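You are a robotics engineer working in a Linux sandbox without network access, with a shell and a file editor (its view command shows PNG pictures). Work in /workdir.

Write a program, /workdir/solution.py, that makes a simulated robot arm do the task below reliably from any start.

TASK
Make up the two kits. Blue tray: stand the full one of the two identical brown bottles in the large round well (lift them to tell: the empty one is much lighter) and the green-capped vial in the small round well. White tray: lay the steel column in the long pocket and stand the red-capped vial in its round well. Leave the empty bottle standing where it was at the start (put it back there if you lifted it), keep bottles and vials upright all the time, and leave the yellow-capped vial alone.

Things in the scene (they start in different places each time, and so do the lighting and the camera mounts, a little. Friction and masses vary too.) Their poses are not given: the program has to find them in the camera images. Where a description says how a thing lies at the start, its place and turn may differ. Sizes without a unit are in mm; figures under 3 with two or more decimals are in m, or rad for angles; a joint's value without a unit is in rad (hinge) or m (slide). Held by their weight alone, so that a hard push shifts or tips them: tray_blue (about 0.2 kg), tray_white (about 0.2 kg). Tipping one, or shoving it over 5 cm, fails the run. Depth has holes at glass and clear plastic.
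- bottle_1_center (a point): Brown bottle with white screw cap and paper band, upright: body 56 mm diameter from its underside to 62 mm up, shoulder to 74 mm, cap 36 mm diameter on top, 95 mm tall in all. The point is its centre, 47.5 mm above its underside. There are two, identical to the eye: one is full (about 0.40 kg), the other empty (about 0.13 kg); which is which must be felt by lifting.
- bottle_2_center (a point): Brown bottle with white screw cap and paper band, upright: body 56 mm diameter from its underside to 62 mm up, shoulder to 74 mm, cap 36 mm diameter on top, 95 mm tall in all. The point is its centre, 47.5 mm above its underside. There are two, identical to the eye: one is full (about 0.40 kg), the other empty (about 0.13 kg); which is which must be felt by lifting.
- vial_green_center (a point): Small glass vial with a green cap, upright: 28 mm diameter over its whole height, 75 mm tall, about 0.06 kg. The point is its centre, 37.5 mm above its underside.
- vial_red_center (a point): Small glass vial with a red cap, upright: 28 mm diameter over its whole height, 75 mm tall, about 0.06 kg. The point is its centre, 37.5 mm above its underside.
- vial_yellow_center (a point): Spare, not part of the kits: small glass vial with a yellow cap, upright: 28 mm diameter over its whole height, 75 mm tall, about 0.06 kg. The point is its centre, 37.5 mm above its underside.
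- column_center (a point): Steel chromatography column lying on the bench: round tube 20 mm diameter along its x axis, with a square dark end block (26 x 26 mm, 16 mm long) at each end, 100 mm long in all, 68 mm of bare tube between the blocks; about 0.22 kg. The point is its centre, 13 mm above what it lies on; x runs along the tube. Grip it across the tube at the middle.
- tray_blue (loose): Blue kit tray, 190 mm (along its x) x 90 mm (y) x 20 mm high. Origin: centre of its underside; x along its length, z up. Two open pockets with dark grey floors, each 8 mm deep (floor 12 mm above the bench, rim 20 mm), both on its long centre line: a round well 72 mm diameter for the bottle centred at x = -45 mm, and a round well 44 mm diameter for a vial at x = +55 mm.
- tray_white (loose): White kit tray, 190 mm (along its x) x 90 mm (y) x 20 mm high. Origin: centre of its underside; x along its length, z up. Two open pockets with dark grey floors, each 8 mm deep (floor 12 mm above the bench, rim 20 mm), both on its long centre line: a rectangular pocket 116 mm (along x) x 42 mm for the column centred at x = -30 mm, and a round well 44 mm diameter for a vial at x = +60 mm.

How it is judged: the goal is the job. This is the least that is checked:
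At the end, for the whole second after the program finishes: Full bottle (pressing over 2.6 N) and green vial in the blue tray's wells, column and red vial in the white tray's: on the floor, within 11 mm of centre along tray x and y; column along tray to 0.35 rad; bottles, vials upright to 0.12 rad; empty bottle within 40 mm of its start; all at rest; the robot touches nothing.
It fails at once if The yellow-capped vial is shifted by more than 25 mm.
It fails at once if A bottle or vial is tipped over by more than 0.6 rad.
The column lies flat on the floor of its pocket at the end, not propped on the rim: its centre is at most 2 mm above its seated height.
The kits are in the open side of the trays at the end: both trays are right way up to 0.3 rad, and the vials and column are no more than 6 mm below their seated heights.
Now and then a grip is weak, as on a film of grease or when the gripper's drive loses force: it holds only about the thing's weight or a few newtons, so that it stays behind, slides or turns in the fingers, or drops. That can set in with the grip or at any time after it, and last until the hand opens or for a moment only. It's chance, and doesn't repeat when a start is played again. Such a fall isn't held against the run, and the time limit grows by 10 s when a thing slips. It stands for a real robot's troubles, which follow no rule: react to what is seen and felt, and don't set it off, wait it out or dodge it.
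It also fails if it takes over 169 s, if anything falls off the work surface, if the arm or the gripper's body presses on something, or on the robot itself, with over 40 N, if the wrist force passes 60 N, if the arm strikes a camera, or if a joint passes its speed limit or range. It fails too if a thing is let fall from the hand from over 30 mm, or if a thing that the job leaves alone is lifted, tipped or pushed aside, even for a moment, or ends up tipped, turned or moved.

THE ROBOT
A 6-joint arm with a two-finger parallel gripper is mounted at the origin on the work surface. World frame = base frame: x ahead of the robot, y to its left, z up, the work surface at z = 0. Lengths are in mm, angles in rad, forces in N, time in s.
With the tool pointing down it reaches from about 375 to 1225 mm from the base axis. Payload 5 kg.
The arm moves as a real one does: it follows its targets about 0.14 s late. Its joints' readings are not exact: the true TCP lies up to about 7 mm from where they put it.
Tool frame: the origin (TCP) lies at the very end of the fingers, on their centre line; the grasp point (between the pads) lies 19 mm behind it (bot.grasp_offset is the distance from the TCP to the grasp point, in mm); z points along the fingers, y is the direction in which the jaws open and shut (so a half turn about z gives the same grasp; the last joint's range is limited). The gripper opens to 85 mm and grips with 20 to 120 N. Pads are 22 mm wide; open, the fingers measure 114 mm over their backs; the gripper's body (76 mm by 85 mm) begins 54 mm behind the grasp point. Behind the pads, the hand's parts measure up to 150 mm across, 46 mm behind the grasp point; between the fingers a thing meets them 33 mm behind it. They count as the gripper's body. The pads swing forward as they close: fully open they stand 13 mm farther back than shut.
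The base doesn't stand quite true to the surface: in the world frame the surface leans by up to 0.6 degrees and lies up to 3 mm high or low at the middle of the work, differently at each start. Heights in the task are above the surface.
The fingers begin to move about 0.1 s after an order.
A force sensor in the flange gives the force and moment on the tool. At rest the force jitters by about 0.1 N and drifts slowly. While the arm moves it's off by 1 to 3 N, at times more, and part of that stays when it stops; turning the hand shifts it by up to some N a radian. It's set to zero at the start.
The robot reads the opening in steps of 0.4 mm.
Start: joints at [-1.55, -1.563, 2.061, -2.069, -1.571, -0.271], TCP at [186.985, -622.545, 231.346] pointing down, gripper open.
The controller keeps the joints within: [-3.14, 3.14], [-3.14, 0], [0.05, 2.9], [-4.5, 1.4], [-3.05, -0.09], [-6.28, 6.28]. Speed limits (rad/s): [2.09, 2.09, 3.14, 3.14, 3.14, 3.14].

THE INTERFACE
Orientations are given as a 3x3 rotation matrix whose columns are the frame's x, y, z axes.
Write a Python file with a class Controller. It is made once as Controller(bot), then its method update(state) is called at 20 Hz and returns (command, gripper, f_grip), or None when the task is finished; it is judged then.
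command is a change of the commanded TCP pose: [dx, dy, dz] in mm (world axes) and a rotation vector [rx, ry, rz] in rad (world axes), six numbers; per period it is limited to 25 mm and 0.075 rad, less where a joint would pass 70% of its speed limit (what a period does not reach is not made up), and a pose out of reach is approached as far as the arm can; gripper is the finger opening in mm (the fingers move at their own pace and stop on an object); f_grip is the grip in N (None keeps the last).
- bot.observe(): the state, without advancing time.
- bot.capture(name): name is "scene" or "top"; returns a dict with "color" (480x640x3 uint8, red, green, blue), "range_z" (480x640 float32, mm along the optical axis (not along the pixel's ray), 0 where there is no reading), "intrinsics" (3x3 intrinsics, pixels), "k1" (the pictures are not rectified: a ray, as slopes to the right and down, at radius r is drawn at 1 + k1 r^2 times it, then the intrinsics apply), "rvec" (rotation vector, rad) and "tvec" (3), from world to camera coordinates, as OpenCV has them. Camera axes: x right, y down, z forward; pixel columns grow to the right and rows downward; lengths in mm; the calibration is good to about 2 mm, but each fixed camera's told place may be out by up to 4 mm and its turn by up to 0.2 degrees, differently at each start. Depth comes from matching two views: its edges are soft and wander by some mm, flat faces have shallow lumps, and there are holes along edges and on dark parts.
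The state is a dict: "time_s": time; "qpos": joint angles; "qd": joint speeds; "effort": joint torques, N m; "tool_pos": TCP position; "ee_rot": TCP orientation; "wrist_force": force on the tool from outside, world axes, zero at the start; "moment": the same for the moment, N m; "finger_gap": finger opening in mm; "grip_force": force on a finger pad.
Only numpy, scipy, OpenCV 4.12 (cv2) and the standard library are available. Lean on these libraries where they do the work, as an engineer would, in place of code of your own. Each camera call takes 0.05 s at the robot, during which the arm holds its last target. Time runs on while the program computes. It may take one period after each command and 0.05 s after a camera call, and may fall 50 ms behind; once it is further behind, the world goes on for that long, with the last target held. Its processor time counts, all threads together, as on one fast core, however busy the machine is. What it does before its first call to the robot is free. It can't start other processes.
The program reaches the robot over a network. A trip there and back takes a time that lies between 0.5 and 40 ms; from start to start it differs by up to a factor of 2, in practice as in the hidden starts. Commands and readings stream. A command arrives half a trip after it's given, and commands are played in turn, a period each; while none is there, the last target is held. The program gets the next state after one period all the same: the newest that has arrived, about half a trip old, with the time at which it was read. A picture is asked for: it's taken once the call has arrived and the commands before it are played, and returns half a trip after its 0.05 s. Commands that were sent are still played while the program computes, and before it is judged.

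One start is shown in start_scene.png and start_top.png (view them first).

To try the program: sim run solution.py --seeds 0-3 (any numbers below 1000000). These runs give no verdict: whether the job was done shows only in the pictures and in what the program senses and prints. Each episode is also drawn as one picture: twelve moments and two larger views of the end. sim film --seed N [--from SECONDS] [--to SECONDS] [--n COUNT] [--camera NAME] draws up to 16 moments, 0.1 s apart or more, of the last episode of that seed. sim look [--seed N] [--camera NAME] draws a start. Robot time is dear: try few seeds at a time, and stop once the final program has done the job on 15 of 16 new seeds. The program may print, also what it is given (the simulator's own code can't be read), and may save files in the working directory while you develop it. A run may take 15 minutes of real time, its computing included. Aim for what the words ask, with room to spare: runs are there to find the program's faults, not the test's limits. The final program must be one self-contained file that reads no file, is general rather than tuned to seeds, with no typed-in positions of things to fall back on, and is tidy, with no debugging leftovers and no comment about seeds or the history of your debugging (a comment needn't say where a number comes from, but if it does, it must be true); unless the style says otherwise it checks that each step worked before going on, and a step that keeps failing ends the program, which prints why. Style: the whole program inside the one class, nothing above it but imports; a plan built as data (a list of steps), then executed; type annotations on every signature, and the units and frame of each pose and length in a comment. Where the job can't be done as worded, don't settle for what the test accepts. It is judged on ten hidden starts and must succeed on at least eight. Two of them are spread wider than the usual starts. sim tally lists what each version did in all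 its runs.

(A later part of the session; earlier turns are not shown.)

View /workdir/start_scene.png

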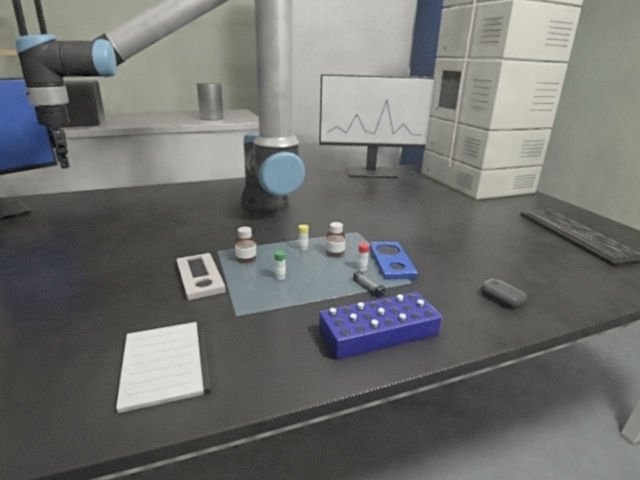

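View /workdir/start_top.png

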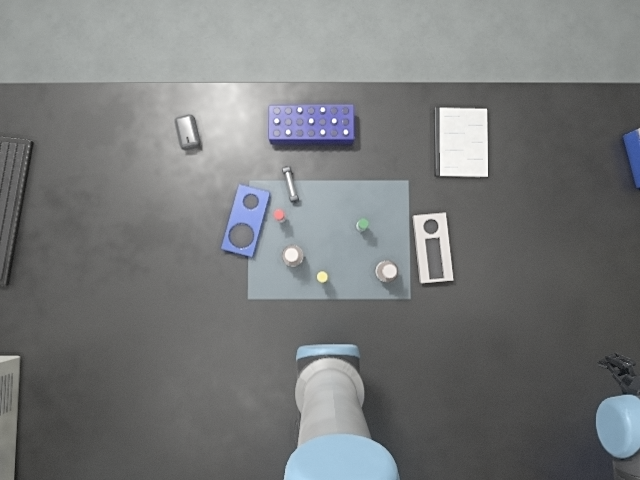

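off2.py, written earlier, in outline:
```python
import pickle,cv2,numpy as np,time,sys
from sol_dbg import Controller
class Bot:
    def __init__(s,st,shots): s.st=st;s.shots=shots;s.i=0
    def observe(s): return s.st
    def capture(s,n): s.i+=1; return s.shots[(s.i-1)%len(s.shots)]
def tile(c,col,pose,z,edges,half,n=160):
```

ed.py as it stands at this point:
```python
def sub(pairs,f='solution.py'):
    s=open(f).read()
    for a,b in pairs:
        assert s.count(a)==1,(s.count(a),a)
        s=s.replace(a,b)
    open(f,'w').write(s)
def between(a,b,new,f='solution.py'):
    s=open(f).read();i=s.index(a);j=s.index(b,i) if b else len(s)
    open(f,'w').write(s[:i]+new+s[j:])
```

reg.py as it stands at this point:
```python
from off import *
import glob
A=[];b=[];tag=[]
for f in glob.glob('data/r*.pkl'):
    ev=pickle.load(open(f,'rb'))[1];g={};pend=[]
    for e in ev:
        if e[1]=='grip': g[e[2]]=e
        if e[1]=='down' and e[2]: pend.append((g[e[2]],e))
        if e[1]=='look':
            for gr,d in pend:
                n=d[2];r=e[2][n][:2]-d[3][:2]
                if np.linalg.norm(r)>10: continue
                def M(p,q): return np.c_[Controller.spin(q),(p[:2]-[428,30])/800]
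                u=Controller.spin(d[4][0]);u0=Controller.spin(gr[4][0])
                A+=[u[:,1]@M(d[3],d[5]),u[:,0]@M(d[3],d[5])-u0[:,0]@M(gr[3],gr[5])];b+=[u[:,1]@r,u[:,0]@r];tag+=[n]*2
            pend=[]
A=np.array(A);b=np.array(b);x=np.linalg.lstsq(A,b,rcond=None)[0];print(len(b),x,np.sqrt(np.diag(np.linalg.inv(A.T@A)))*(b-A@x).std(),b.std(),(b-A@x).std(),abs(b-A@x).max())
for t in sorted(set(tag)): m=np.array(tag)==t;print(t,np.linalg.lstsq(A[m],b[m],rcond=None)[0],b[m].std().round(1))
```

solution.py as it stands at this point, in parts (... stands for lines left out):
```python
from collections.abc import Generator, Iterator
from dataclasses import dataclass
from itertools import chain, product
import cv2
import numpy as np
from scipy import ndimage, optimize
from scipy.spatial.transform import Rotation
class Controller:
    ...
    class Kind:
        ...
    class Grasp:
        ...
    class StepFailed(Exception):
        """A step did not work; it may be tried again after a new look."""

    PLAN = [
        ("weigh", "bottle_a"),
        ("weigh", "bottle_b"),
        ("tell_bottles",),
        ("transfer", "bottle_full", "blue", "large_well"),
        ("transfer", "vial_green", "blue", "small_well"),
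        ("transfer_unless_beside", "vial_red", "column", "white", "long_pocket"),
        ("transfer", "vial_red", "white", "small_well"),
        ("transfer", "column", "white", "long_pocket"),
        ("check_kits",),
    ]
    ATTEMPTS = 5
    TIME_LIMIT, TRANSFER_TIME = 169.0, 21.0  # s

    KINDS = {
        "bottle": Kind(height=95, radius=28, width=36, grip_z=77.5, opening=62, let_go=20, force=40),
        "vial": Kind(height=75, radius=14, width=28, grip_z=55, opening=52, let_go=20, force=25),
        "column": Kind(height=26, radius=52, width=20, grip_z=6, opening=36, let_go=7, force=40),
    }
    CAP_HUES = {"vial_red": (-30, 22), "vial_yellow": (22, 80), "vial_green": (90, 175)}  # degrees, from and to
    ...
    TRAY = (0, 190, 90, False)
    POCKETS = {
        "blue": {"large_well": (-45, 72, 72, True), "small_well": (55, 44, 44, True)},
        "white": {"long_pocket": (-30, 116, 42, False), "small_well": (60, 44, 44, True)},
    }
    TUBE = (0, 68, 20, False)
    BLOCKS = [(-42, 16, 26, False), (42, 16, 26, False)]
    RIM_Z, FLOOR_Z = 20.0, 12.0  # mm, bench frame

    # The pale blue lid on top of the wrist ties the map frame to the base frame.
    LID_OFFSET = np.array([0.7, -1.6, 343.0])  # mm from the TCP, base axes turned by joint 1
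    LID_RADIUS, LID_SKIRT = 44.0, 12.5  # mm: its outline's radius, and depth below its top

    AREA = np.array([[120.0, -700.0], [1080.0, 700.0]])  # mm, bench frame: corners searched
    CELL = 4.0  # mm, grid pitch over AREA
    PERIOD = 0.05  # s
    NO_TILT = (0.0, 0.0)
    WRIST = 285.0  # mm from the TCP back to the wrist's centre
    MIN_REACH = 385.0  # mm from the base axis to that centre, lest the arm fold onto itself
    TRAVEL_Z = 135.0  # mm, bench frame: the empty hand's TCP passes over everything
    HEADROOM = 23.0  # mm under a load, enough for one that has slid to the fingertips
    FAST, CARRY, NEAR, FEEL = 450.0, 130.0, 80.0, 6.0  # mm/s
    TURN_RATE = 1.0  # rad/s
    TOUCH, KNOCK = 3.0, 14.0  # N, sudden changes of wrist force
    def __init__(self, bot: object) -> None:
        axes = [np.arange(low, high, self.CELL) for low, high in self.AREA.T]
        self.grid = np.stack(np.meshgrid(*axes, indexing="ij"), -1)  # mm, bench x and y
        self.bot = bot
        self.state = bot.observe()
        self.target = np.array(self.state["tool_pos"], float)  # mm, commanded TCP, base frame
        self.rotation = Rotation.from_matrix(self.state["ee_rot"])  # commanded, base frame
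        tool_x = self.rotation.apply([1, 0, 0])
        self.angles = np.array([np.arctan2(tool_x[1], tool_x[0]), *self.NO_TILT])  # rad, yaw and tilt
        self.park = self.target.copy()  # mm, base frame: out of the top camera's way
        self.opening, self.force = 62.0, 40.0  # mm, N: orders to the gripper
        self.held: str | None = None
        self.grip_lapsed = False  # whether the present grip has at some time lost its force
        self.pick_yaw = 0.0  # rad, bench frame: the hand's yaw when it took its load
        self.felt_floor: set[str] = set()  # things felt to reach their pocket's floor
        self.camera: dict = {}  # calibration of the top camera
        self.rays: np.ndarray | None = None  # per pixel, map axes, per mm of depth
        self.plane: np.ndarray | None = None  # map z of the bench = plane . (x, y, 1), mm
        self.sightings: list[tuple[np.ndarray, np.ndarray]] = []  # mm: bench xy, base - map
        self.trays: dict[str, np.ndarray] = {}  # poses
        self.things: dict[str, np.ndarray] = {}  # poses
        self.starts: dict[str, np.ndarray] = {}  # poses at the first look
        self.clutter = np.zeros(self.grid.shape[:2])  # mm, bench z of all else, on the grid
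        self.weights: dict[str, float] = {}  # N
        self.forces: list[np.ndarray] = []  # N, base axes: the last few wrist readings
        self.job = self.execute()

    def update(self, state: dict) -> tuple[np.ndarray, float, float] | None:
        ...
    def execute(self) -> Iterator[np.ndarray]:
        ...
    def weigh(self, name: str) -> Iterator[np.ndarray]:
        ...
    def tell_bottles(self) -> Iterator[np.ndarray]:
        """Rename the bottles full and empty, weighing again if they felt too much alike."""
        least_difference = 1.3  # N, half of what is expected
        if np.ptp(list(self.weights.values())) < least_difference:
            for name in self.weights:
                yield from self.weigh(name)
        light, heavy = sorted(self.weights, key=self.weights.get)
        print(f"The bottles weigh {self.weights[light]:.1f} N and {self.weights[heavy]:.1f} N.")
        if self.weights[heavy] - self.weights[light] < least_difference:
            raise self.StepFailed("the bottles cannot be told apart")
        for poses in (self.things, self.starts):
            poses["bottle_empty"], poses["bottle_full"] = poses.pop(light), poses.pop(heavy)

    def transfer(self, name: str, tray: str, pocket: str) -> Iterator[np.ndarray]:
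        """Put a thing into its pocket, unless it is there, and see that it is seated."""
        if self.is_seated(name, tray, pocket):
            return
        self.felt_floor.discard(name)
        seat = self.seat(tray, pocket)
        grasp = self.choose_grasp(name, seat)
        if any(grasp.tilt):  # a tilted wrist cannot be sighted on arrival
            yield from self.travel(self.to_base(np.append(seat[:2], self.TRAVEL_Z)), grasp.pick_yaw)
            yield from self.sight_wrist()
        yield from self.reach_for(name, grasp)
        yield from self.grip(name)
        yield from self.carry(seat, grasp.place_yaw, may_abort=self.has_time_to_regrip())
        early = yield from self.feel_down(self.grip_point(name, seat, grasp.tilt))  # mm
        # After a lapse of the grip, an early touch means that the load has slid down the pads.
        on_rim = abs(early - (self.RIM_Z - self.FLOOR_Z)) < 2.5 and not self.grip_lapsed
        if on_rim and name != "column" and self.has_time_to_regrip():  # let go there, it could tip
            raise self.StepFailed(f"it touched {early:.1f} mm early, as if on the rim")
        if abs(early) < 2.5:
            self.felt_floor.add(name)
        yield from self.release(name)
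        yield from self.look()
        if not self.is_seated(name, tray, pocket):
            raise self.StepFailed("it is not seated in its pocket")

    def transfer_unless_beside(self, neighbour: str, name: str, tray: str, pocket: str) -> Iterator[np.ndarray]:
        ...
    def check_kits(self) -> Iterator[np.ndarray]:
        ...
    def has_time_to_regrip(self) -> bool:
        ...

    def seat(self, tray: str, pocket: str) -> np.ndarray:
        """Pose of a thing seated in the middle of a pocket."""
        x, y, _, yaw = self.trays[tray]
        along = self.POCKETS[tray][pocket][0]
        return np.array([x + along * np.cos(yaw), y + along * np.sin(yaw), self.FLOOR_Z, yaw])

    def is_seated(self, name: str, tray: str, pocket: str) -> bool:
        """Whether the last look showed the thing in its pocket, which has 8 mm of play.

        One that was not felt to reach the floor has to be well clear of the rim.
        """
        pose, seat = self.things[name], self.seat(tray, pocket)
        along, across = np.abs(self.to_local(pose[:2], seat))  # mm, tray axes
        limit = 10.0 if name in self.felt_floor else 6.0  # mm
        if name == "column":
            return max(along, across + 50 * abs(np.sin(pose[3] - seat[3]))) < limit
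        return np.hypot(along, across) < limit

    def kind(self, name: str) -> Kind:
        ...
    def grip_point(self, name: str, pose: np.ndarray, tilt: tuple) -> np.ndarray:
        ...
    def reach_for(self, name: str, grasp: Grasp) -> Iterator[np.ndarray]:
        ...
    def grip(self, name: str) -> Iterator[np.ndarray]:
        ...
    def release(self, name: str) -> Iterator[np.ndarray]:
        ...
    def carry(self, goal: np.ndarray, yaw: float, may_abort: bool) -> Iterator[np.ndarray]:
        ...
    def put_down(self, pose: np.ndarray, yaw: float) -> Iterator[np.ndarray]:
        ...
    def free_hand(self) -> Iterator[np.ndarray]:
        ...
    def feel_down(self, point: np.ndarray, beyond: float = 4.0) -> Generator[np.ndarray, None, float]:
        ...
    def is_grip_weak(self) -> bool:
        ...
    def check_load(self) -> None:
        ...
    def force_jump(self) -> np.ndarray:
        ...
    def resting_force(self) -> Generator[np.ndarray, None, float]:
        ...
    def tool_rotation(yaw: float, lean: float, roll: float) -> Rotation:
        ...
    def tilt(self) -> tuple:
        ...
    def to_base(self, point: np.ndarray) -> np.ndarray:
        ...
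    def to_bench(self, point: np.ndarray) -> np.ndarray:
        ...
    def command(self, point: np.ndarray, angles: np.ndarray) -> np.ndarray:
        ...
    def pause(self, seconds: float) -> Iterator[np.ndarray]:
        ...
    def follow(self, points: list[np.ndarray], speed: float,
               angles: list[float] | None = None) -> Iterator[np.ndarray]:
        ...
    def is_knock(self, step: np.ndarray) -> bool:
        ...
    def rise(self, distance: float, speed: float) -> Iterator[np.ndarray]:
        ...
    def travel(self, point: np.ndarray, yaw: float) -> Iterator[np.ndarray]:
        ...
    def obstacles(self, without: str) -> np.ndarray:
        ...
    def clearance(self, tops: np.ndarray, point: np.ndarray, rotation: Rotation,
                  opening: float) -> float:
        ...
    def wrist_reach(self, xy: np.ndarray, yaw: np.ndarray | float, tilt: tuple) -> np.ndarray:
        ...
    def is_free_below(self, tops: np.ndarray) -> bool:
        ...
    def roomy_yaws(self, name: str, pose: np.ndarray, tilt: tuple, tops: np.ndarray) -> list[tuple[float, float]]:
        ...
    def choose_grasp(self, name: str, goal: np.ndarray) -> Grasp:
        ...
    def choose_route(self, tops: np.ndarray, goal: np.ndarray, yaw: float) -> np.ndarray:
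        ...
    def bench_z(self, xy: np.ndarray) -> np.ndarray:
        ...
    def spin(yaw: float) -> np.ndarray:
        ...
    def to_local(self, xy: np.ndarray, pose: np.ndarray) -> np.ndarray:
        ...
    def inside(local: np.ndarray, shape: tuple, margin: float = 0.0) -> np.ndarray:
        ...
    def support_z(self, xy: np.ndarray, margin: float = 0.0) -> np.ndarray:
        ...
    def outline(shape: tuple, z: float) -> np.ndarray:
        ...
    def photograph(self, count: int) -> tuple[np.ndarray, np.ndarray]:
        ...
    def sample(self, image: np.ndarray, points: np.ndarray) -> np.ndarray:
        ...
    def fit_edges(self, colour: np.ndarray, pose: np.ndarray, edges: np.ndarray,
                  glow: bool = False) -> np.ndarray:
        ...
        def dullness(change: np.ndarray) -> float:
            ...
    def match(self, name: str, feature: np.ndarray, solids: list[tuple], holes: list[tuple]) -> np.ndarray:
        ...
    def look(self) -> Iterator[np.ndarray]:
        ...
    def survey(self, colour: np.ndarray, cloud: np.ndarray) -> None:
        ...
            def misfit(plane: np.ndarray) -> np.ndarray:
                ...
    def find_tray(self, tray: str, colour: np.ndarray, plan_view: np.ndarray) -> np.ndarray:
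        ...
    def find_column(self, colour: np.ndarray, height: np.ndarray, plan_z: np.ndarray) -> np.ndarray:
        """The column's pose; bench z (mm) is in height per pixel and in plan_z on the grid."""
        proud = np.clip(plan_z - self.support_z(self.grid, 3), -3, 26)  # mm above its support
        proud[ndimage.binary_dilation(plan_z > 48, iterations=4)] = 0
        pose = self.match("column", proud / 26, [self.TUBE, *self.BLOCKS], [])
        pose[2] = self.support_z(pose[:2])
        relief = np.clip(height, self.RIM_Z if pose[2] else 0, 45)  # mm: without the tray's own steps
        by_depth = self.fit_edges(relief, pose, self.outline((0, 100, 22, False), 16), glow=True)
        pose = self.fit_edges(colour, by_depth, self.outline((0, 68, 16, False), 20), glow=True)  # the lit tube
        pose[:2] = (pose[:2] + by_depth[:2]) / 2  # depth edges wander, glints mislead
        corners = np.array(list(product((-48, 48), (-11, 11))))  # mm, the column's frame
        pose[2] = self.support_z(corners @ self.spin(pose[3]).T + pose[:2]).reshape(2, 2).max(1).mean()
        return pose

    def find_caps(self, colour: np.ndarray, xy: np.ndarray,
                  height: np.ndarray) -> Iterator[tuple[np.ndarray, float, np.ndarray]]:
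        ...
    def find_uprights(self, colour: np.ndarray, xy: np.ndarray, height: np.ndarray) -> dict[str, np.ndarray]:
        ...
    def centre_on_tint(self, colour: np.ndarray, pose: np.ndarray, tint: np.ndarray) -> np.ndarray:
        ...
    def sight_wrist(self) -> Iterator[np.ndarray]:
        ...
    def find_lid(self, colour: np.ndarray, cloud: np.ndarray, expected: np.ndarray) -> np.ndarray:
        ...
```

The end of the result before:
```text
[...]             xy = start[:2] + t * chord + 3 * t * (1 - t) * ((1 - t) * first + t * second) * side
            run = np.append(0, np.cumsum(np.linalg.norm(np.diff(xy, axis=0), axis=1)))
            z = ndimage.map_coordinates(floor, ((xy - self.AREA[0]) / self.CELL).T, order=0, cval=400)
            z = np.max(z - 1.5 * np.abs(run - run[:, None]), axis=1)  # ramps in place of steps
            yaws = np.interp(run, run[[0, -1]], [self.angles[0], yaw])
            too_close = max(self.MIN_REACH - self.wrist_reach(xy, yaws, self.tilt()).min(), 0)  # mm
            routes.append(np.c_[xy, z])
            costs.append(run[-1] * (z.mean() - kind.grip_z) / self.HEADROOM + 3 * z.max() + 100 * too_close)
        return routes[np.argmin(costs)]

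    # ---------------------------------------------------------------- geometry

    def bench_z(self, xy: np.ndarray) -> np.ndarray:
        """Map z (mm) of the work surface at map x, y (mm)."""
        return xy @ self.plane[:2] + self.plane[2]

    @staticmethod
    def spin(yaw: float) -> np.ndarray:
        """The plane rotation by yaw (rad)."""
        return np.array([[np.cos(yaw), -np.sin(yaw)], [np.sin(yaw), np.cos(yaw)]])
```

```bash
cd /workdir; sed 's/^        pose\[:2\] = (pose\[:2\] + by_d/        S=self.seat("white","long_pocket");print("depth",self.to_local(by_depth[:2],S),round(np.sin(by_depth[3]-S[3]),2),"colour",self.to_local(pose[:2],S),round(np.sin(pose[3]-S[3]),2))\n&/' solution.py > sol_dbg.py
python3 - <<'E'
from off2 import *
import glob
T=[]
for f in glob.glob('data/r*.pkl')+glob.glob('old/r*.pkl'):
    st,col,cl,cam=pickle.load(open(f,'rb'))[2][-1];c=Controller(Bot(st,[]));c.camera=cam;col=col.astype('f4');cl=cl.astype(float);print(f,end=' ');c.survey(col,cl)
    S=c.seat('white','long_pocket');X=np.moveaxis(np.mgrid[-70:70:1/3,-35:35:1/3],0,-1);P=np.dstack([X@c.spin(S[3]).T+S[:2],np.full(X.shape[:2],36)])
    h=np.nan_to_num(cl[...,2]-c.bench_z(cl[...,:2])).astype('f4')
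    a=c.sample(col,P).astype('u1')[...,::-1].copy();b=cv2.applyColorMap(np.clip(c.sample(h,P)*6,0,255).astype('u1'),cv2.COLORMAP_TURBO)
    for im in(a,b): im[[60,210,360],::4]=(255,0,255);im[::4,105]=(255,0,255)
    T.append(np.vstack([a,b]))
cv2.imwrite('a.png',np.hstack(T))
E
```

View /workdir/a.png

```text
data/r17648.pkl depth [-1.   1.2] -0.02 colour [ 1.7 -1.6] -0.02
data/r28373.pkl depth [1.1 2.4] 0.0 colour [0.9 3.8] -0.01
data/r30720.pkl depth [-1.9  2.2] -0.01 colour [-0.   3.2] -0.01
data/r49855.pkl depth [-8.8 -3.9] -0.01 colour [-4.1 -3. ] -0.05
old/r2682.pkl depth [-4.3 -0.4] -0.05 colour [-1.1  1.3] 0.01
old/r13962.pkl depth [ 2.1 -3.3] 0.03 colour [1.3 0.4] -0.01
old/r46862.pkl depth [-2.  -0.3] 0.04 colour [0.4 1.9] -0.0
old/r34128.pkl depth [ 0.7 -0.1] -0.01 colour [3.3 1.1] -0.05
old/r44453.pkl depth [-5.6  2.1] -0.0 colour [-0.7  0.3] -0.01
```

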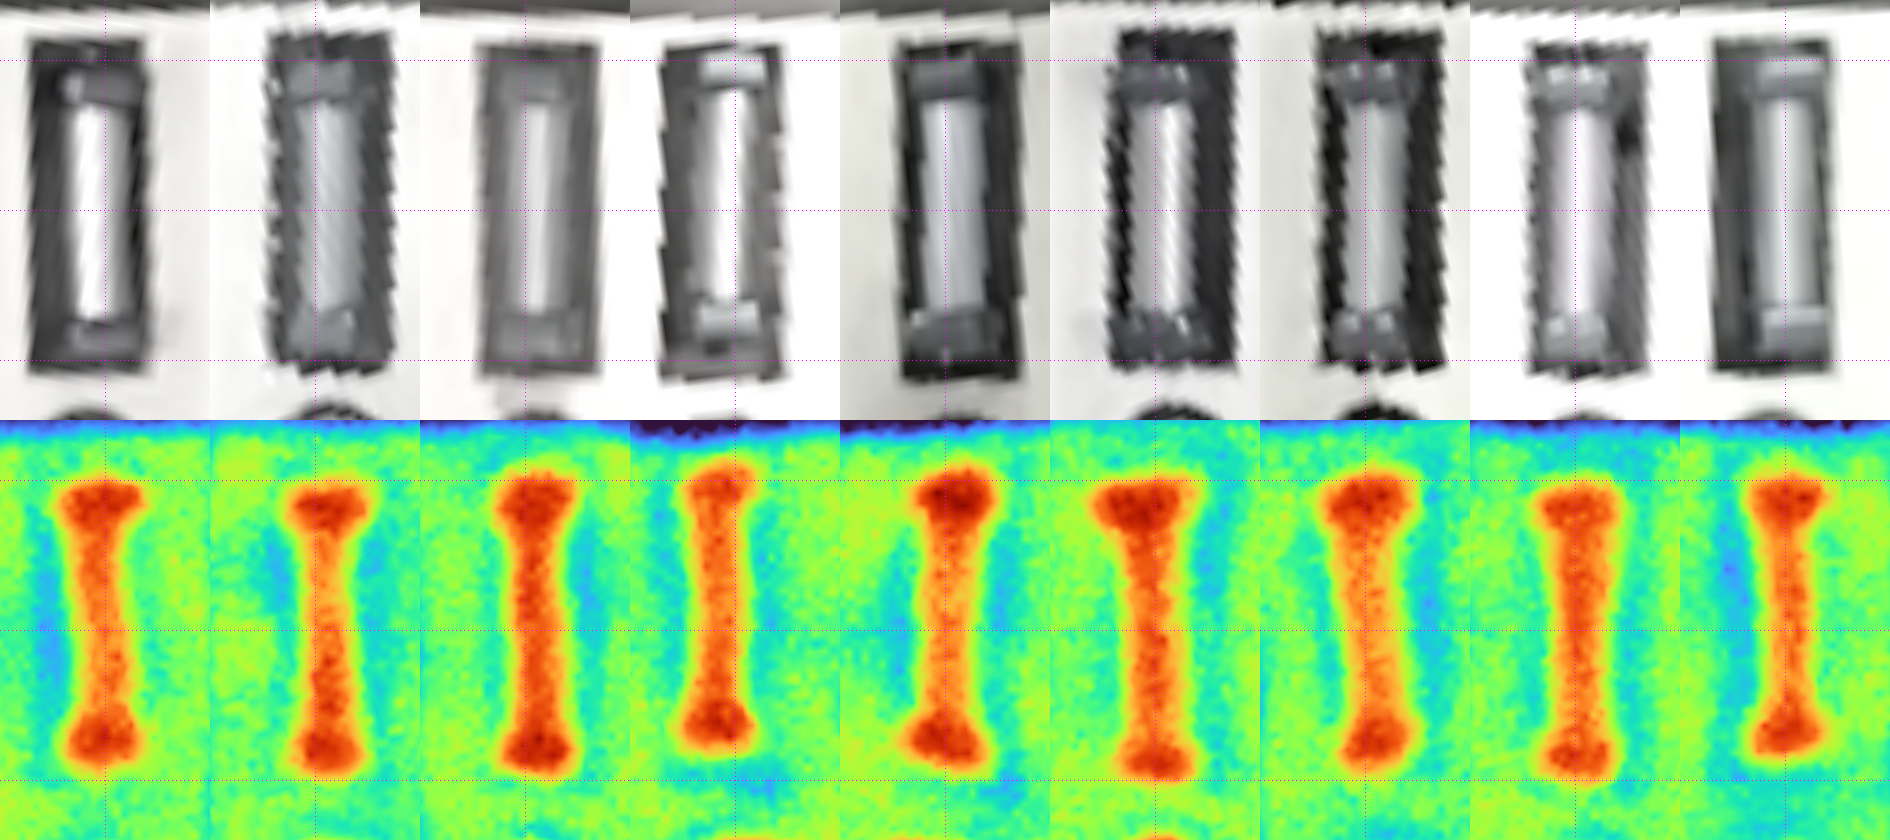

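```bash
cd /workdir; python3 - <<'E'
from ed import *
between("    def is_seated(","    def kind(",'''    def off_centre(self, name: str, tray: str, pocket: str) -> float:
        """How far (mm) from its seat the last look showed a thing; a pocket has 8 mm of play."""
        pose, seat = self.things[name], self.seat(tray, pocket)
        along, across = np.abs(self.to_local(pose[:2], seat))  # mm, tray axes
        if name == "column":
            return max(along, across + 50 * abs(np.sin(pose[3] - seat[3])))
        return np.hypot(along, across)

    def is_seated(self, name: str, tray: str, pocket: str) -> bool:
        return self.off_centre(name, tray, pocket) < self.leeway.get(name, 0.0)

''')
sub([("pose[:2] = (pose[:2] + by_depth[:2]) / 2  # depth edges wander, glints mislead","pose[:2] = 0.75 * pose[:2] + 0.25 * by_depth[:2]  # depth edges wander more than glints mislead"),
("        self.felt_floor: set[str] = set()  # things felt to reach their pocket's floor\n","""        # How far (mm) a thing may look off centre and count as seated. Bottles and vials get leeway
        # only once lowered into their wells, since one propped on the rim can have its cap centred.
        self.leeway = {"column": self.LEEWAY_SEEN}
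"""),
("    RIM_Z, FLOOR_Z = 20.0, 12.0  # mm, bench frame\n","    RIM_Z, FLOOR_Z = 20.0, 12.0  # mm, bench frame\n    LEEWAY_SEEN, LEEWAY_FELT = 6.0, 10.0  # mm off centre: by sight alone, and if the floor was felt too\n"),
("        self.felt_floor.discard(name)\n","        self.leeway[name] = self.LEEWAY_SEEN if name == \"column\" else 0.0\n"),
("        early = yield from self.feel_down(self.grip_point(name, seat","        self.leeway[name] = self.LEEWAY_SEEN\n        early = yield from self.feel_down(self.grip_point(name, seat"),
("self.felt_floor.add(name)","self.leeway[name] = self.LEEWAY_FELT"),
("""            raise self.StepFailed("it is not seated in its pocket")
""","""            raise self.StepFailed("it is not seated in its pocket")
        print(f"{name} is seated, {self.off_centre(name, tray, pocket):.1f} mm off centre.")
"""),
])
E
cat > inj.py <<'E'
_B2=Controller
class Controller(_B2):
    def carry(s,goal,yaw,may_abort):
        s.done=getattr(s,'done',set());n=s.held
        todo={'bottle_full':(0,12),'column':(12,0)} if s.id==24605 else {'vial_green':(11,0),'column':(0,11)}
        if n in todo and n not in s.done and goal[2]:
            s.done.add(n);goal=goal+np.r_[s.spin(goal[3])@todo[n],0,0];print('MISAIM',n)
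        yield from super().carry(goal,yaw,may_abort)
E
cat solution.py devtail.py inj.py > dev2.py; sim run dev2.py --seeds 0,7 | grep -v offsets
```

```text
seed 0: ran (157.74 s, 3.73 s of it while the program computed)
  peaks (forces smoothed over 0.04 s; joint_speed as a share of its limit): {'wrist_N': 10.61, 'joint_speed': 0.49}
  printed:
    11.4 down bottle_a early 0.4 peak 8 gripN 40
    23.7 down bottle_b early 0.3 peak 12 gripN 40
    The bottles weigh 1.2 N and 3.8 N.
    MISAIM bottle_full
    36.5 down bottle_full early 8.7 peak 7 gripN 40
    36.5 s: transfer bottle_full blue large_well, attempt 1: it touched 8.7 mm early, as if on the rim
    44.6 down bottle_full early 0.3 peak 12 gripN 40
    61.0 down bottle_full early 7.2 peak 10 gripN 40
    61.0 s: transfer bottle_full blue large_well, attempt 2: it touched 7.2 mm early, as if on the rim
    67.9 down bottle_full early 7.1 peak 8 gripN 40
    85.3 down bottle_full early 0.5 peak 9 gripN 40
       seat bottle_full [-1.8  1.9] 
    bottle_full is seated, 2.6 mm off centre.
       seat bottle_full [-1.8  1.9] 
    103.0 down vial_green early -0.2 peak 13 gripN 25
       seat vial_green [-1.   1.7] 
    vial_green is seated, 2.0 mm off centre.
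    113.1 down None early 0.3 peak 0 gripN 0
       seat bottle_full [-1.8  1.9] 
       seat vial_green [-1.   1.7] 
    MISAIM column
    120.7 down column early 8.5 peak 4 gripN 39
       seat column [11.4  0.3] 0.01
    124.2 s: transfer_unless_beside vial_red column white long_pocket, attempt 1: it is not seated in its pocket
       seat column [11.2  0.6] 0.01
    130.5 down None early 0.3 peak 0 gripN 0
       seat bottle_full [-1.9  1.8] 
       seat vial_green [-1.   1.5] 
       seat column [11.2  0.6] 0.01
    136.5 down column early 4.6 peak 4 gripN 39
       seat column [1.  0.9] -0.01
    column is seated, 1.5 mm off centre.
       seat bottle_full [-1.9  2. ] 
       seat vial_green [-1.1  1.7] 
       seat column [1.  0.9] -0.01
    152.8 down vial_red early 0.2 peak 11 gripN 25
       seat vial_red [-0.7  0.4] 
    vial_red is seated, 0.8 mm off centre.
       seat column [0.7 0.9] -0.02
    Both kits are made up.
    LOG 24605 drift [-5.7 -0.9  0.8]
    moved {'vial_yellow': 0.0, 'bottle_empty': 0.6}
seed 7: ran (130.05 s, 3.24 s of it while the program computed)
  peaks (forces smoothed over 0.04 s; joint_speed as a share of its limit): {'wrist_N': 9.91, 'joint_speed': 0.36}
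  printed:
    11.4 down bottle_a early 0.3 peak 10 gripN 40
    23.9 down bottle_b early 0.1 peak 4 gripN 19
    The bottles weigh 1.6 N and 3.9 N.
    37.5 down bottle_full early 3.8 peak 9 gripN 40
       seat bottle_full [-0.3  0.6] 
    bottle_full is seated, 0.6 mm off centre.
       seat bottle_full [-0.3  0.6] 
    MISAIM vial_green
    46.5 s: transfer vial_green blue small_well, attempt 1: the grip has lost its force
    47.7 down vial_green early -3.3 peak 2 gripN 2
       seat bottle_full [-0.3  0.5] 
    67.0 down vial_green early 0.2 peak 10 gripN 25
       seat vial_green [ 0.  -0.7] 
    vial_green is seated, 0.7 mm off centre.
    76.4 down None early 0.3 peak 1 gripN 0
       seat bottle_full [-0.4  0.3] 
       seat vial_green [ 0.  -0.7] 
    MISAIM column
    85.8 down column early 9.2 peak 14 gripN 39
       seat column [-2.   6.9] -0.01
    90.9 s: transfer_unless_beside vial_red column white long_pocket, attempt 1: it is not seated in its pocket
       seat column [-2.2  7.2] -0.04
    98.6 down None early 0.3 peak 1 gripN 0
       seat bottle_full [-0.6  0.4] 
       seat vial_green [-0.  -0.8] 
       seat column [-2.2  7.2] -0.04
    104.5 down column early 5.5 peak 8 gripN 39
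       seat column [ 1.1 -1.1] -0.01
    column is seated, 1.7 mm off centre.
       seat bottle_full [-0.5  0.4] 
       seat vial_green [ 0.2 -0.9] 
       seat column [ 1.1 -1.1] -0.01
    123.5 down vial_red early 0.2 peak 10 gripN 25
       seat vial_red [-0.9 -1.2] 
    vial_red is seated, 1.5 mm off centre.
       seat column [ 0.8 -1. ] -0.02
    Both kits are made up.
    LOG 31178 drift [-5.8 -1.7  0.4]
    moved {'vial_yellow': 0.0, 'bottle_empty': 1.5}
seed 0 drawn, picture: /workdir/pics/film_70_0.png
seed 7 drawn, picture: /workdir/pics/film_70_7.png
2 run
```

```bash
cd /workdir; python3 - <<'E'
from ed import *
sub([("LEEWAY_FELT = 6.0, 10.0","LEEWAY_FELT = 5.0, 10.0"),
("""            self.leeway[name] = self.LEEWAY_FELT
""","""            self.leeway[name] = self.LEEWAY_FELT
        elif name == "column" and early > 7:  # propped on a side rim, it rolls and looks almost centred
            self.leeway[name] = 0.0
""")])
E
sim run solution.py --seeds 100-107
```

```text
seed 100: ran (102.37 s, 2.63 s of it while the program computed)
  peaks (forces smoothed over 0.04 s; joint_speed as a share of its limit): {'wrist_N': 9.77, 'joint_speed': 0.52}
  printed:
    5.8 s: weigh bottle_a, attempt 1: it slipped out of the fingers
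    The bottles weigh 1.3 N and 3.8 N.
    bottle_full is seated, 1.3 mm off centre.
    vial_green is seated, 1.1 mm off centre.
    vial_red is seated, 1.3 mm off centre.
    column is seated, 2.1 mm off centre.
    Both kits are made up.
seed 101: ran (100.37 s, 2.33 s of it while the program computed)
  peaks (forces smoothed over 0.04 s; joint_speed as a share of its limit): {'wrist_N': 10.77, 'joint_speed': 0.45}
  printed:
    The bottles weigh 1.3 N and 3.9 N.
    bottle_full is seated, 1.7 mm off centre.
    vial_green is seated, 0.9 mm off centre.
    column is seated, 1.6 mm off centre.
    vial_red is seated, 0.8 mm off centre.
    Both kits are made up.
seed 102: ran (121.55 s, 2.76 s of it while the program computed)
  peaks (forces smoothed over 0.04 s; joint_speed as a share of its limit): {'wrist_N': 10.29, 'joint_speed': 0.37}
  printed:
    The bottles weigh 1.3 N and 3.6 N.
    bottle_full is seated, 1.3 mm off centre.
    vial_green is seated, 0.3 mm off centre.
    68.8 s: transfer_unless_beside vial_red column white long_pocket, attempt 1: the grip has lost its force
    68.8 s: transfer_unless_beside vial_red column white long_pocket, attempt 2: it slipped out of the fingers
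    79.2 s: transfer_unless_beside vial_red column white long_pocket, attempt 3: the grip has lost its force
    column is seated, 2.1 mm off centre.
    vial_red is seated, 0.8 mm off centre.
    Both kits are made up.
seed 103: ran (108.37 s, 2.58 s of it while the program computed)
  peaks (forces smoothed over 0.04 s; joint_speed as a share of its limit): {'wrist_N': 12.09, 'joint_speed': 0.43}
  printed:
    The bottles weigh 1.2 N and 3.8 N.
    bottle_full is seated, 0.2 mm off centre.
    vial_green is seated, 0.6 mm off centre.
    column is seated, 1.1 mm off centre.
    vial_red is seated, 0.9 mm off centre.
    Both kits are made up.
seed 104: ran (100.18 s, 2.29 s of it while the program computed)
  peaks (forces smoothed over 0.04 s; joint_speed as a share of its limit): {'wrist_N': 10.99, 'joint_speed': 0.37}
  printed:
    The bottles weigh 1.2 N and 3.8 N.
    bottle_full is seated, 0.6 mm off centre.
    vial_green is seated, 1.1 mm off centre.
    column is seated, 2.4 mm off centre.
    vial_red is seated, 1.2 mm off centre.
    Both kits are made up.
seed 105: ran (108.35 s, 2.32 s of it while the program computed)
  peaks (forces smoothed over 0.04 s; joint_speed as a share of its limit): {'wrist_N': 10.96, 'joint_speed': 0.39}
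  printed:
    The bottles weigh 1.3 N and 3.9 N.
    bottle_full is seated, 0.8 mm off centre.
    vial_green is seated, 1.0 mm off centre.
    column is seated, 3.1 mm off centre.
    vial_red is seated, 1.4 mm off centre.
    Both kits are made up.
seed 106: ran (106.03 s, 2.33 s of it while the program computed)
  peaks (forces smoothed over 0.04 s; joint_speed as a share of its limit): {'wrist_N': 8.49, 'joint_speed': 0.45}
  printed:
    The bottles weigh 1.1 N and 4.1 N.
    bottle_full is seated, 4.9 mm off centre.
    vial_green is seated, 1.0 mm off centre.
    column is seated, 0.9 mm off centre.
    vial_red is seated, 0.5 mm off centre.
    Both kits are made up.
seed 107: ran (116.47 s, 2.57 s of it while the program computed)
  peaks (forces smoothed over 0.04 s; joint_speed as a share of its limit): {'wrist_N': 9.66, 'joint_speed': 0.39}
  printed:
    19.1 s: weigh bottle_b, attempt 1: it slipped out of the fingers
    The bottles weigh 1.0 N and 3.9 N.
    bottle_full is seated, 1.7 mm off centre.
    vial_green is seated, 2.3 mm off centre.
    column is seated, 2.4 mm off centre.
    vial_red is seated, 0.9 mm off centre.
    Both kits are made up.
seed 100 drawn, picture: /workdir/pics/film_78_100.png
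seed 101 drawn, picture: /workdir/pics/film_78_101.png
seed 102 drawn, picture: /workdir/pics/film_78_102.png
seed 103 drawn, picture: /workdir/pics/film_78_103.png
seed 104 drawn, picture: /workdir/pics/film_78_104.png
seed 105 drawn, picture: /workdir/pics/film_78_105.png
seed 106 drawn, picture: /workdir/pics/film_78_106.png
seed 107 drawn, picture: /workdir/pics/film_78_107.png
8 run
```

```bash
cd /workdir; sim run solution.py --seeds 108-115 | grep -v drawn; python3 - <<'E'
import cv2,glob,numpy as np
T=[];S=[]
for s in range(100,116):
    im=cv2.imread(sorted(glob.glob(f'pics/film_*_{s}.png'))[-1]);T.append(np.vstack([cv2.resize(im[815:1000,130:480],(480,254)),cv2.resize(im[845:1000,730:1030],(480,248))]))
cv2.imwrite('ends.png',np.vstack([np.hstack(T[i:i+4]) for i in range(0,16,4)]))
E
```

View /workdir/ends.png

```text
seed 108: ran (108.32 s, 2.58 s of it while the program computed)
  peaks (forces smoothed over 0.04 s; joint_speed as a share of its limit): {'wrist_N': 8.91, 'joint_speed': 0.45}
  printed:
    The bottles weigh 1.5 N and 3.8 N.
    bottle_full is seated, 2.7 mm off centre.
    vial_green is seated, 5.8 mm off centre.
    vial_red is seated, 1.0 mm off centre.
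    column is seated, 1.8 mm off centre.
    Both kits are made up.
seed 109: ran (120.24 s, 3.12 s of it while the program computed)
  peaks (forces smoothed over 0.04 s; joint_speed as a share of its limit): {'wrist_N': 9.46, 'joint_speed': 0.38}
  printed:
    18.6 s: weigh bottle_b, attempt 1: it slipped out of the fingers
    26.9 s: weigh bottle_b, attempt 2: it slipped out of the fingers
    The bottles weigh 1.2 N and 4.3 N.
    bottle_full is seated, 0.9 mm off centre.
    vial_green is seated, 1.3 mm off centre.
    column is seated, 2.9 mm off centre.
    vial_red is seated, 1.2 mm off centre.
    Both kits are made up.
seed 110: ran (104.31 s, 2.26 s of it while the program computed)
  peaks (forces smoothed over 0.04 s; joint_speed as a share of its limit): {'wrist_N': 10.89, 'joint_speed': 0.35}
  printed:
    The bottles weigh 1.3 N and 3.8 N.
    bottle_full is seated, 2.0 mm off centre.
    vial_green is seated, 0.9 mm off centre.
    column is seated, 1.1 mm off centre.
    vial_red is seated, 0.1 mm off centre.
    Both kits are made up.
seed 111: ran (122.66 s, 2.99 s of it while the program computed)
  peaks (forces smoothed over 0.04 s; joint_speed as a share of its limit): {'wrist_N': 10.53, 'joint_speed': 0.47}
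  printed:
    18.6 s: weigh bottle_b, attempt 1: it slipped out of the fingers
    The bottles weigh 1.1 N and 3.7 N.
    bottle_full is seated, 0.9 mm off centre.
    vial_green is seated, 0.4 mm off centre.
    81.6 s: transfer_unless_beside vial_red column white long_pocket, attempt 1: the grip has lost its force
    column is seated, 2.2 mm off centre.
    vial_red is seated, 0.5 mm off centre.
    Both kits are made up.
seed 112: ran (102.51 s, 2.12 s of it while the program computed)
  peaks (forces smoothed over 0.04 s; joint_speed as a share of its limit): {'wrist_N': 9.58, 'joint_speed': 0.42}
  printed:
    The bottles weigh 1.1 N and 3.8 N.
    bottle_full is seated, 0.9 mm off centre.
    vial_green is seated, 1.2 mm off centre.
    column is seated, 0.3 mm off centre.
    vial_red is seated, 1.9 mm off centre.
    Both kits are made up.
seed 113: ran (97.22 s, 2.23 s of it while the program computed)
  peaks (forces smoothed over 0.04 s; joint_speed as a share of its limit): {'wrist_N': 10.21, 'joint_speed': 0.43}
  printed:
    The bottles weigh 1.4 N and 4.4 N.
    bottle_full is seated, 0.8 mm off centre.
    vial_green is seated, 1.5 mm off centre.
    column is seated, 1.7 mm off centre.
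    vial_red is seated, 1.0 mm off centre.
    Both kits are made up.
seed 114: ran (123.7 s, 3.14 s of it while the program computed)
  peaks (forces smoothed over 0.04 s; joint_speed as a share of its limit): {'wrist_N': 11.69, 'joint_speed': 0.39}
  printed:
    5.9 s: weigh bottle_a, attempt 1: it slipped out of the fingers
    The bottles weigh 1.0 N and 4.0 N.
    bottle_full is seated, 1.6 mm off centre.
    57.8 s: transfer vial_green blue small_well, attempt 1: the grip has lost its force
    vial_green is seated, 1.0 mm off centre.
    column is seated, 3.5 mm off centre.
    vial_red is seated, 1.1 mm off centre.
    Both kits are made up.
seed 115: ran (98.07 s, 2.28 s of it while the program computed)
  peaks (forces smoothed over 0.04 s; joint_speed as a share of its limit): {'wrist_N': 12.51, 'joint_speed': 0.47}
  printed:
    The bottles weigh 1.2 N and 3.7 N.
    bottle_full is seated, 1.0 mm off centre.
    vial_green is seated, 1.4 mm off centre.
    vial_red is seated, 0.8 mm off centre.
    column is seated, 2.4 mm off centre.
    Both kits are made up.
8 run
```

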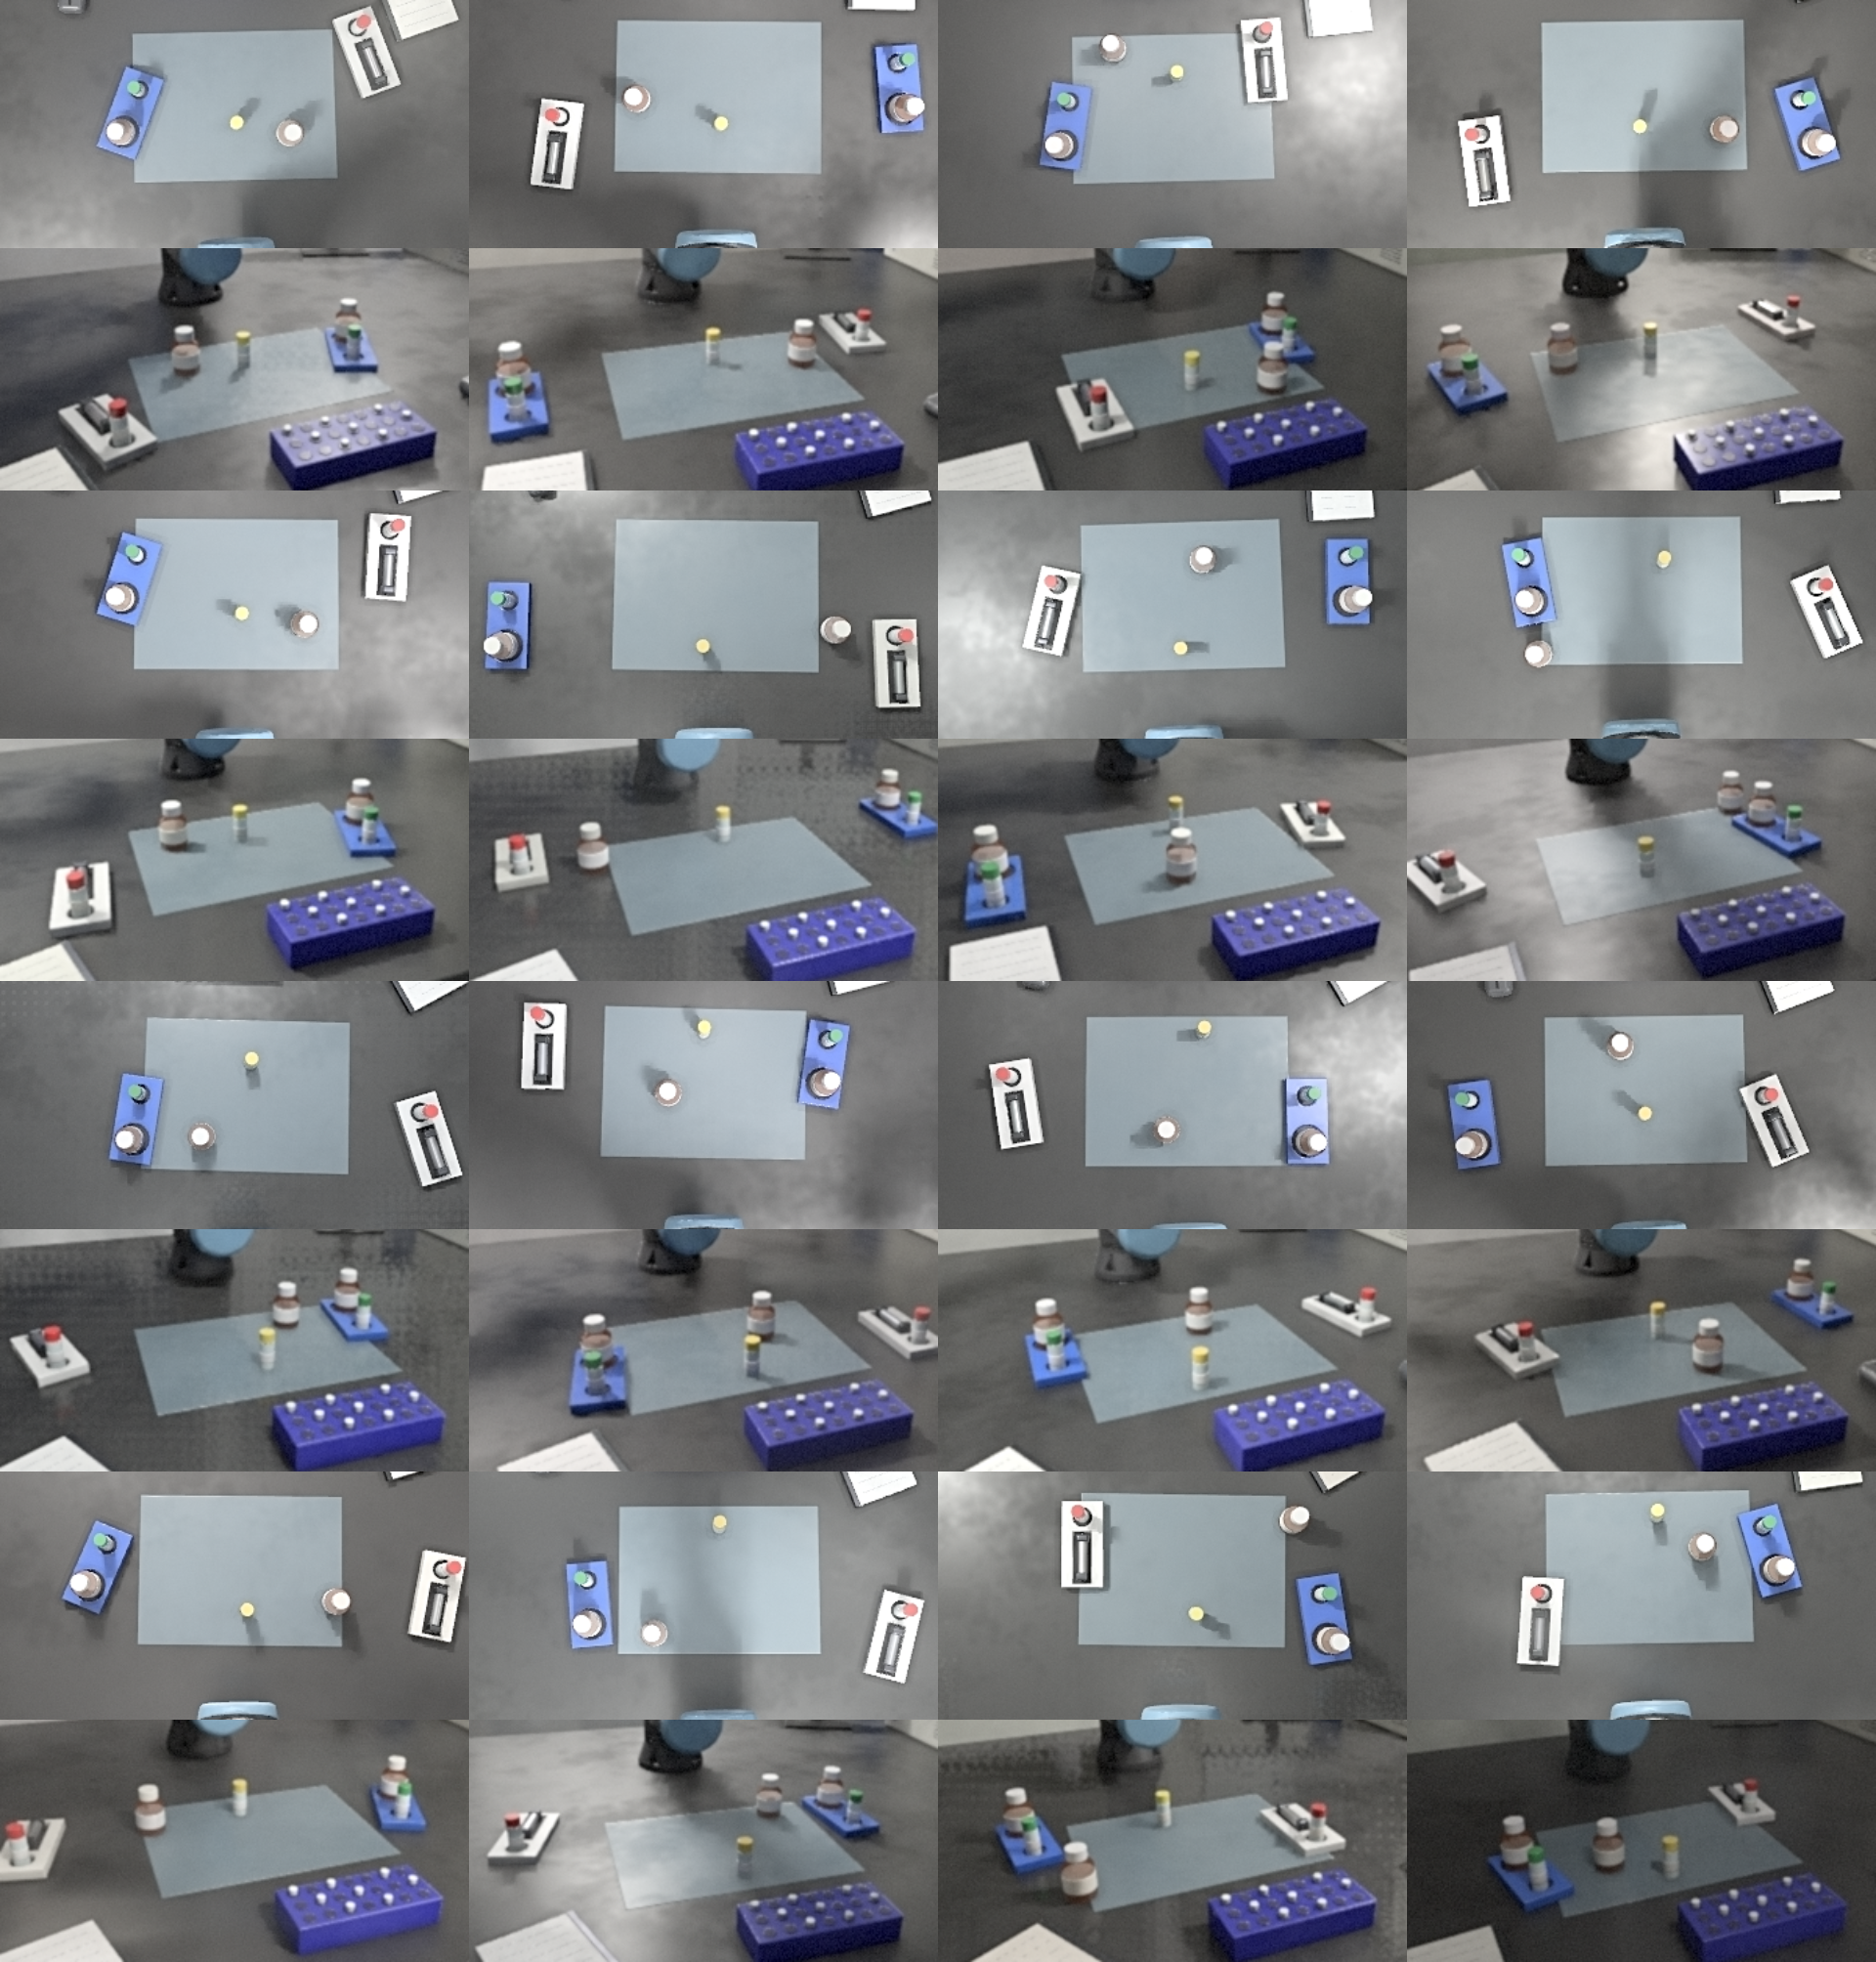

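```bash
cd /workdir; python3 - <<'E'
import ast
s=open('solution.py').read();t=ast.parse(s);print([type(n).__name__ for n in t.body],len(s.splitlines()))
print('unannotated:',[n.name for n in ast.walk(t) if isinstance(n,ast.FunctionDef) and (n.returns is None or any(a.annotation is None and a.arg!='self' for a in n.args.args))])
E
grep -niE 'seed|pickle|open\(|debug' solution.py; sim tally | tail -15; mkdir -p scratch; for f in *.py *.png glist data old; do case $f in solution.py|start_*) ;; *) mv $f scratch/;; esac; done; rm -rf __pycache__; ls
```

```text
['ImportFrom', 'ImportFrom', 'ImportFrom', 'Import', 'Import', 'ImportFrom', 'ImportFrom', 'ClassDef'] 807
unannotated: []
version 1, grab.py: 12 runs, on seeds 0-11; peak wrist force 0 N, highest fall 0 mm, largest shift of a thing to be left alone 0 mm
version 2, probe.py: 1 runs, on seeds 0; peak wrist force 57 N, highest fall 0 mm, largest shift of a thing to be left alone 0 mm
version 3, dev.py: 2 runs, on seeds 0-1; peak wrist force 5 N, highest fall 0 mm, largest shift of a thing to be left alone 0 mm
version 4, dev.py: 1 runs, on seeds 0; peak wrist force 9 N, highest fall 0 mm, largest shift of a thing to be left alone 0 mm
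version 5, dev.py: 4 runs, on seeds 1-2,4,11; peak wrist force 10 N, highest fall 46 mm, largest shift of a thing to be left alone 0 mm
version 6, dev.py: 4 runs, on seeds 2,4,8,11; peak wrist force 11 N, highest fall 0 mm, largest shift of a thing to be left alone 0 mm
version 7, grab.py: 40 runs, on seeds 20-59; peak wrist force 0 N, highest fall 0 mm, largest shift of a thing to be left alone 0 mm
version 8, dev.py: 4 runs, on seeds 26,40-41,53; peak wrist force 11 N, highest fall 0 mm, largest shift of a thing to be left alone 0 mm
version 9, dev2.py: 2 runs, on seeds 0,7; peak wrist force 11 N, highest fall 0 mm, largest shift of a thing to be left alone 0 mm
version 10, solution.py as it stands: 16 runs, on seeds 100-115; peak wrist force 12 N, highest fall 4 mm, largest shift of a thing to be left alone 0 mm
pics
scratch
solution.py
start_scene.png
start_top.png
```

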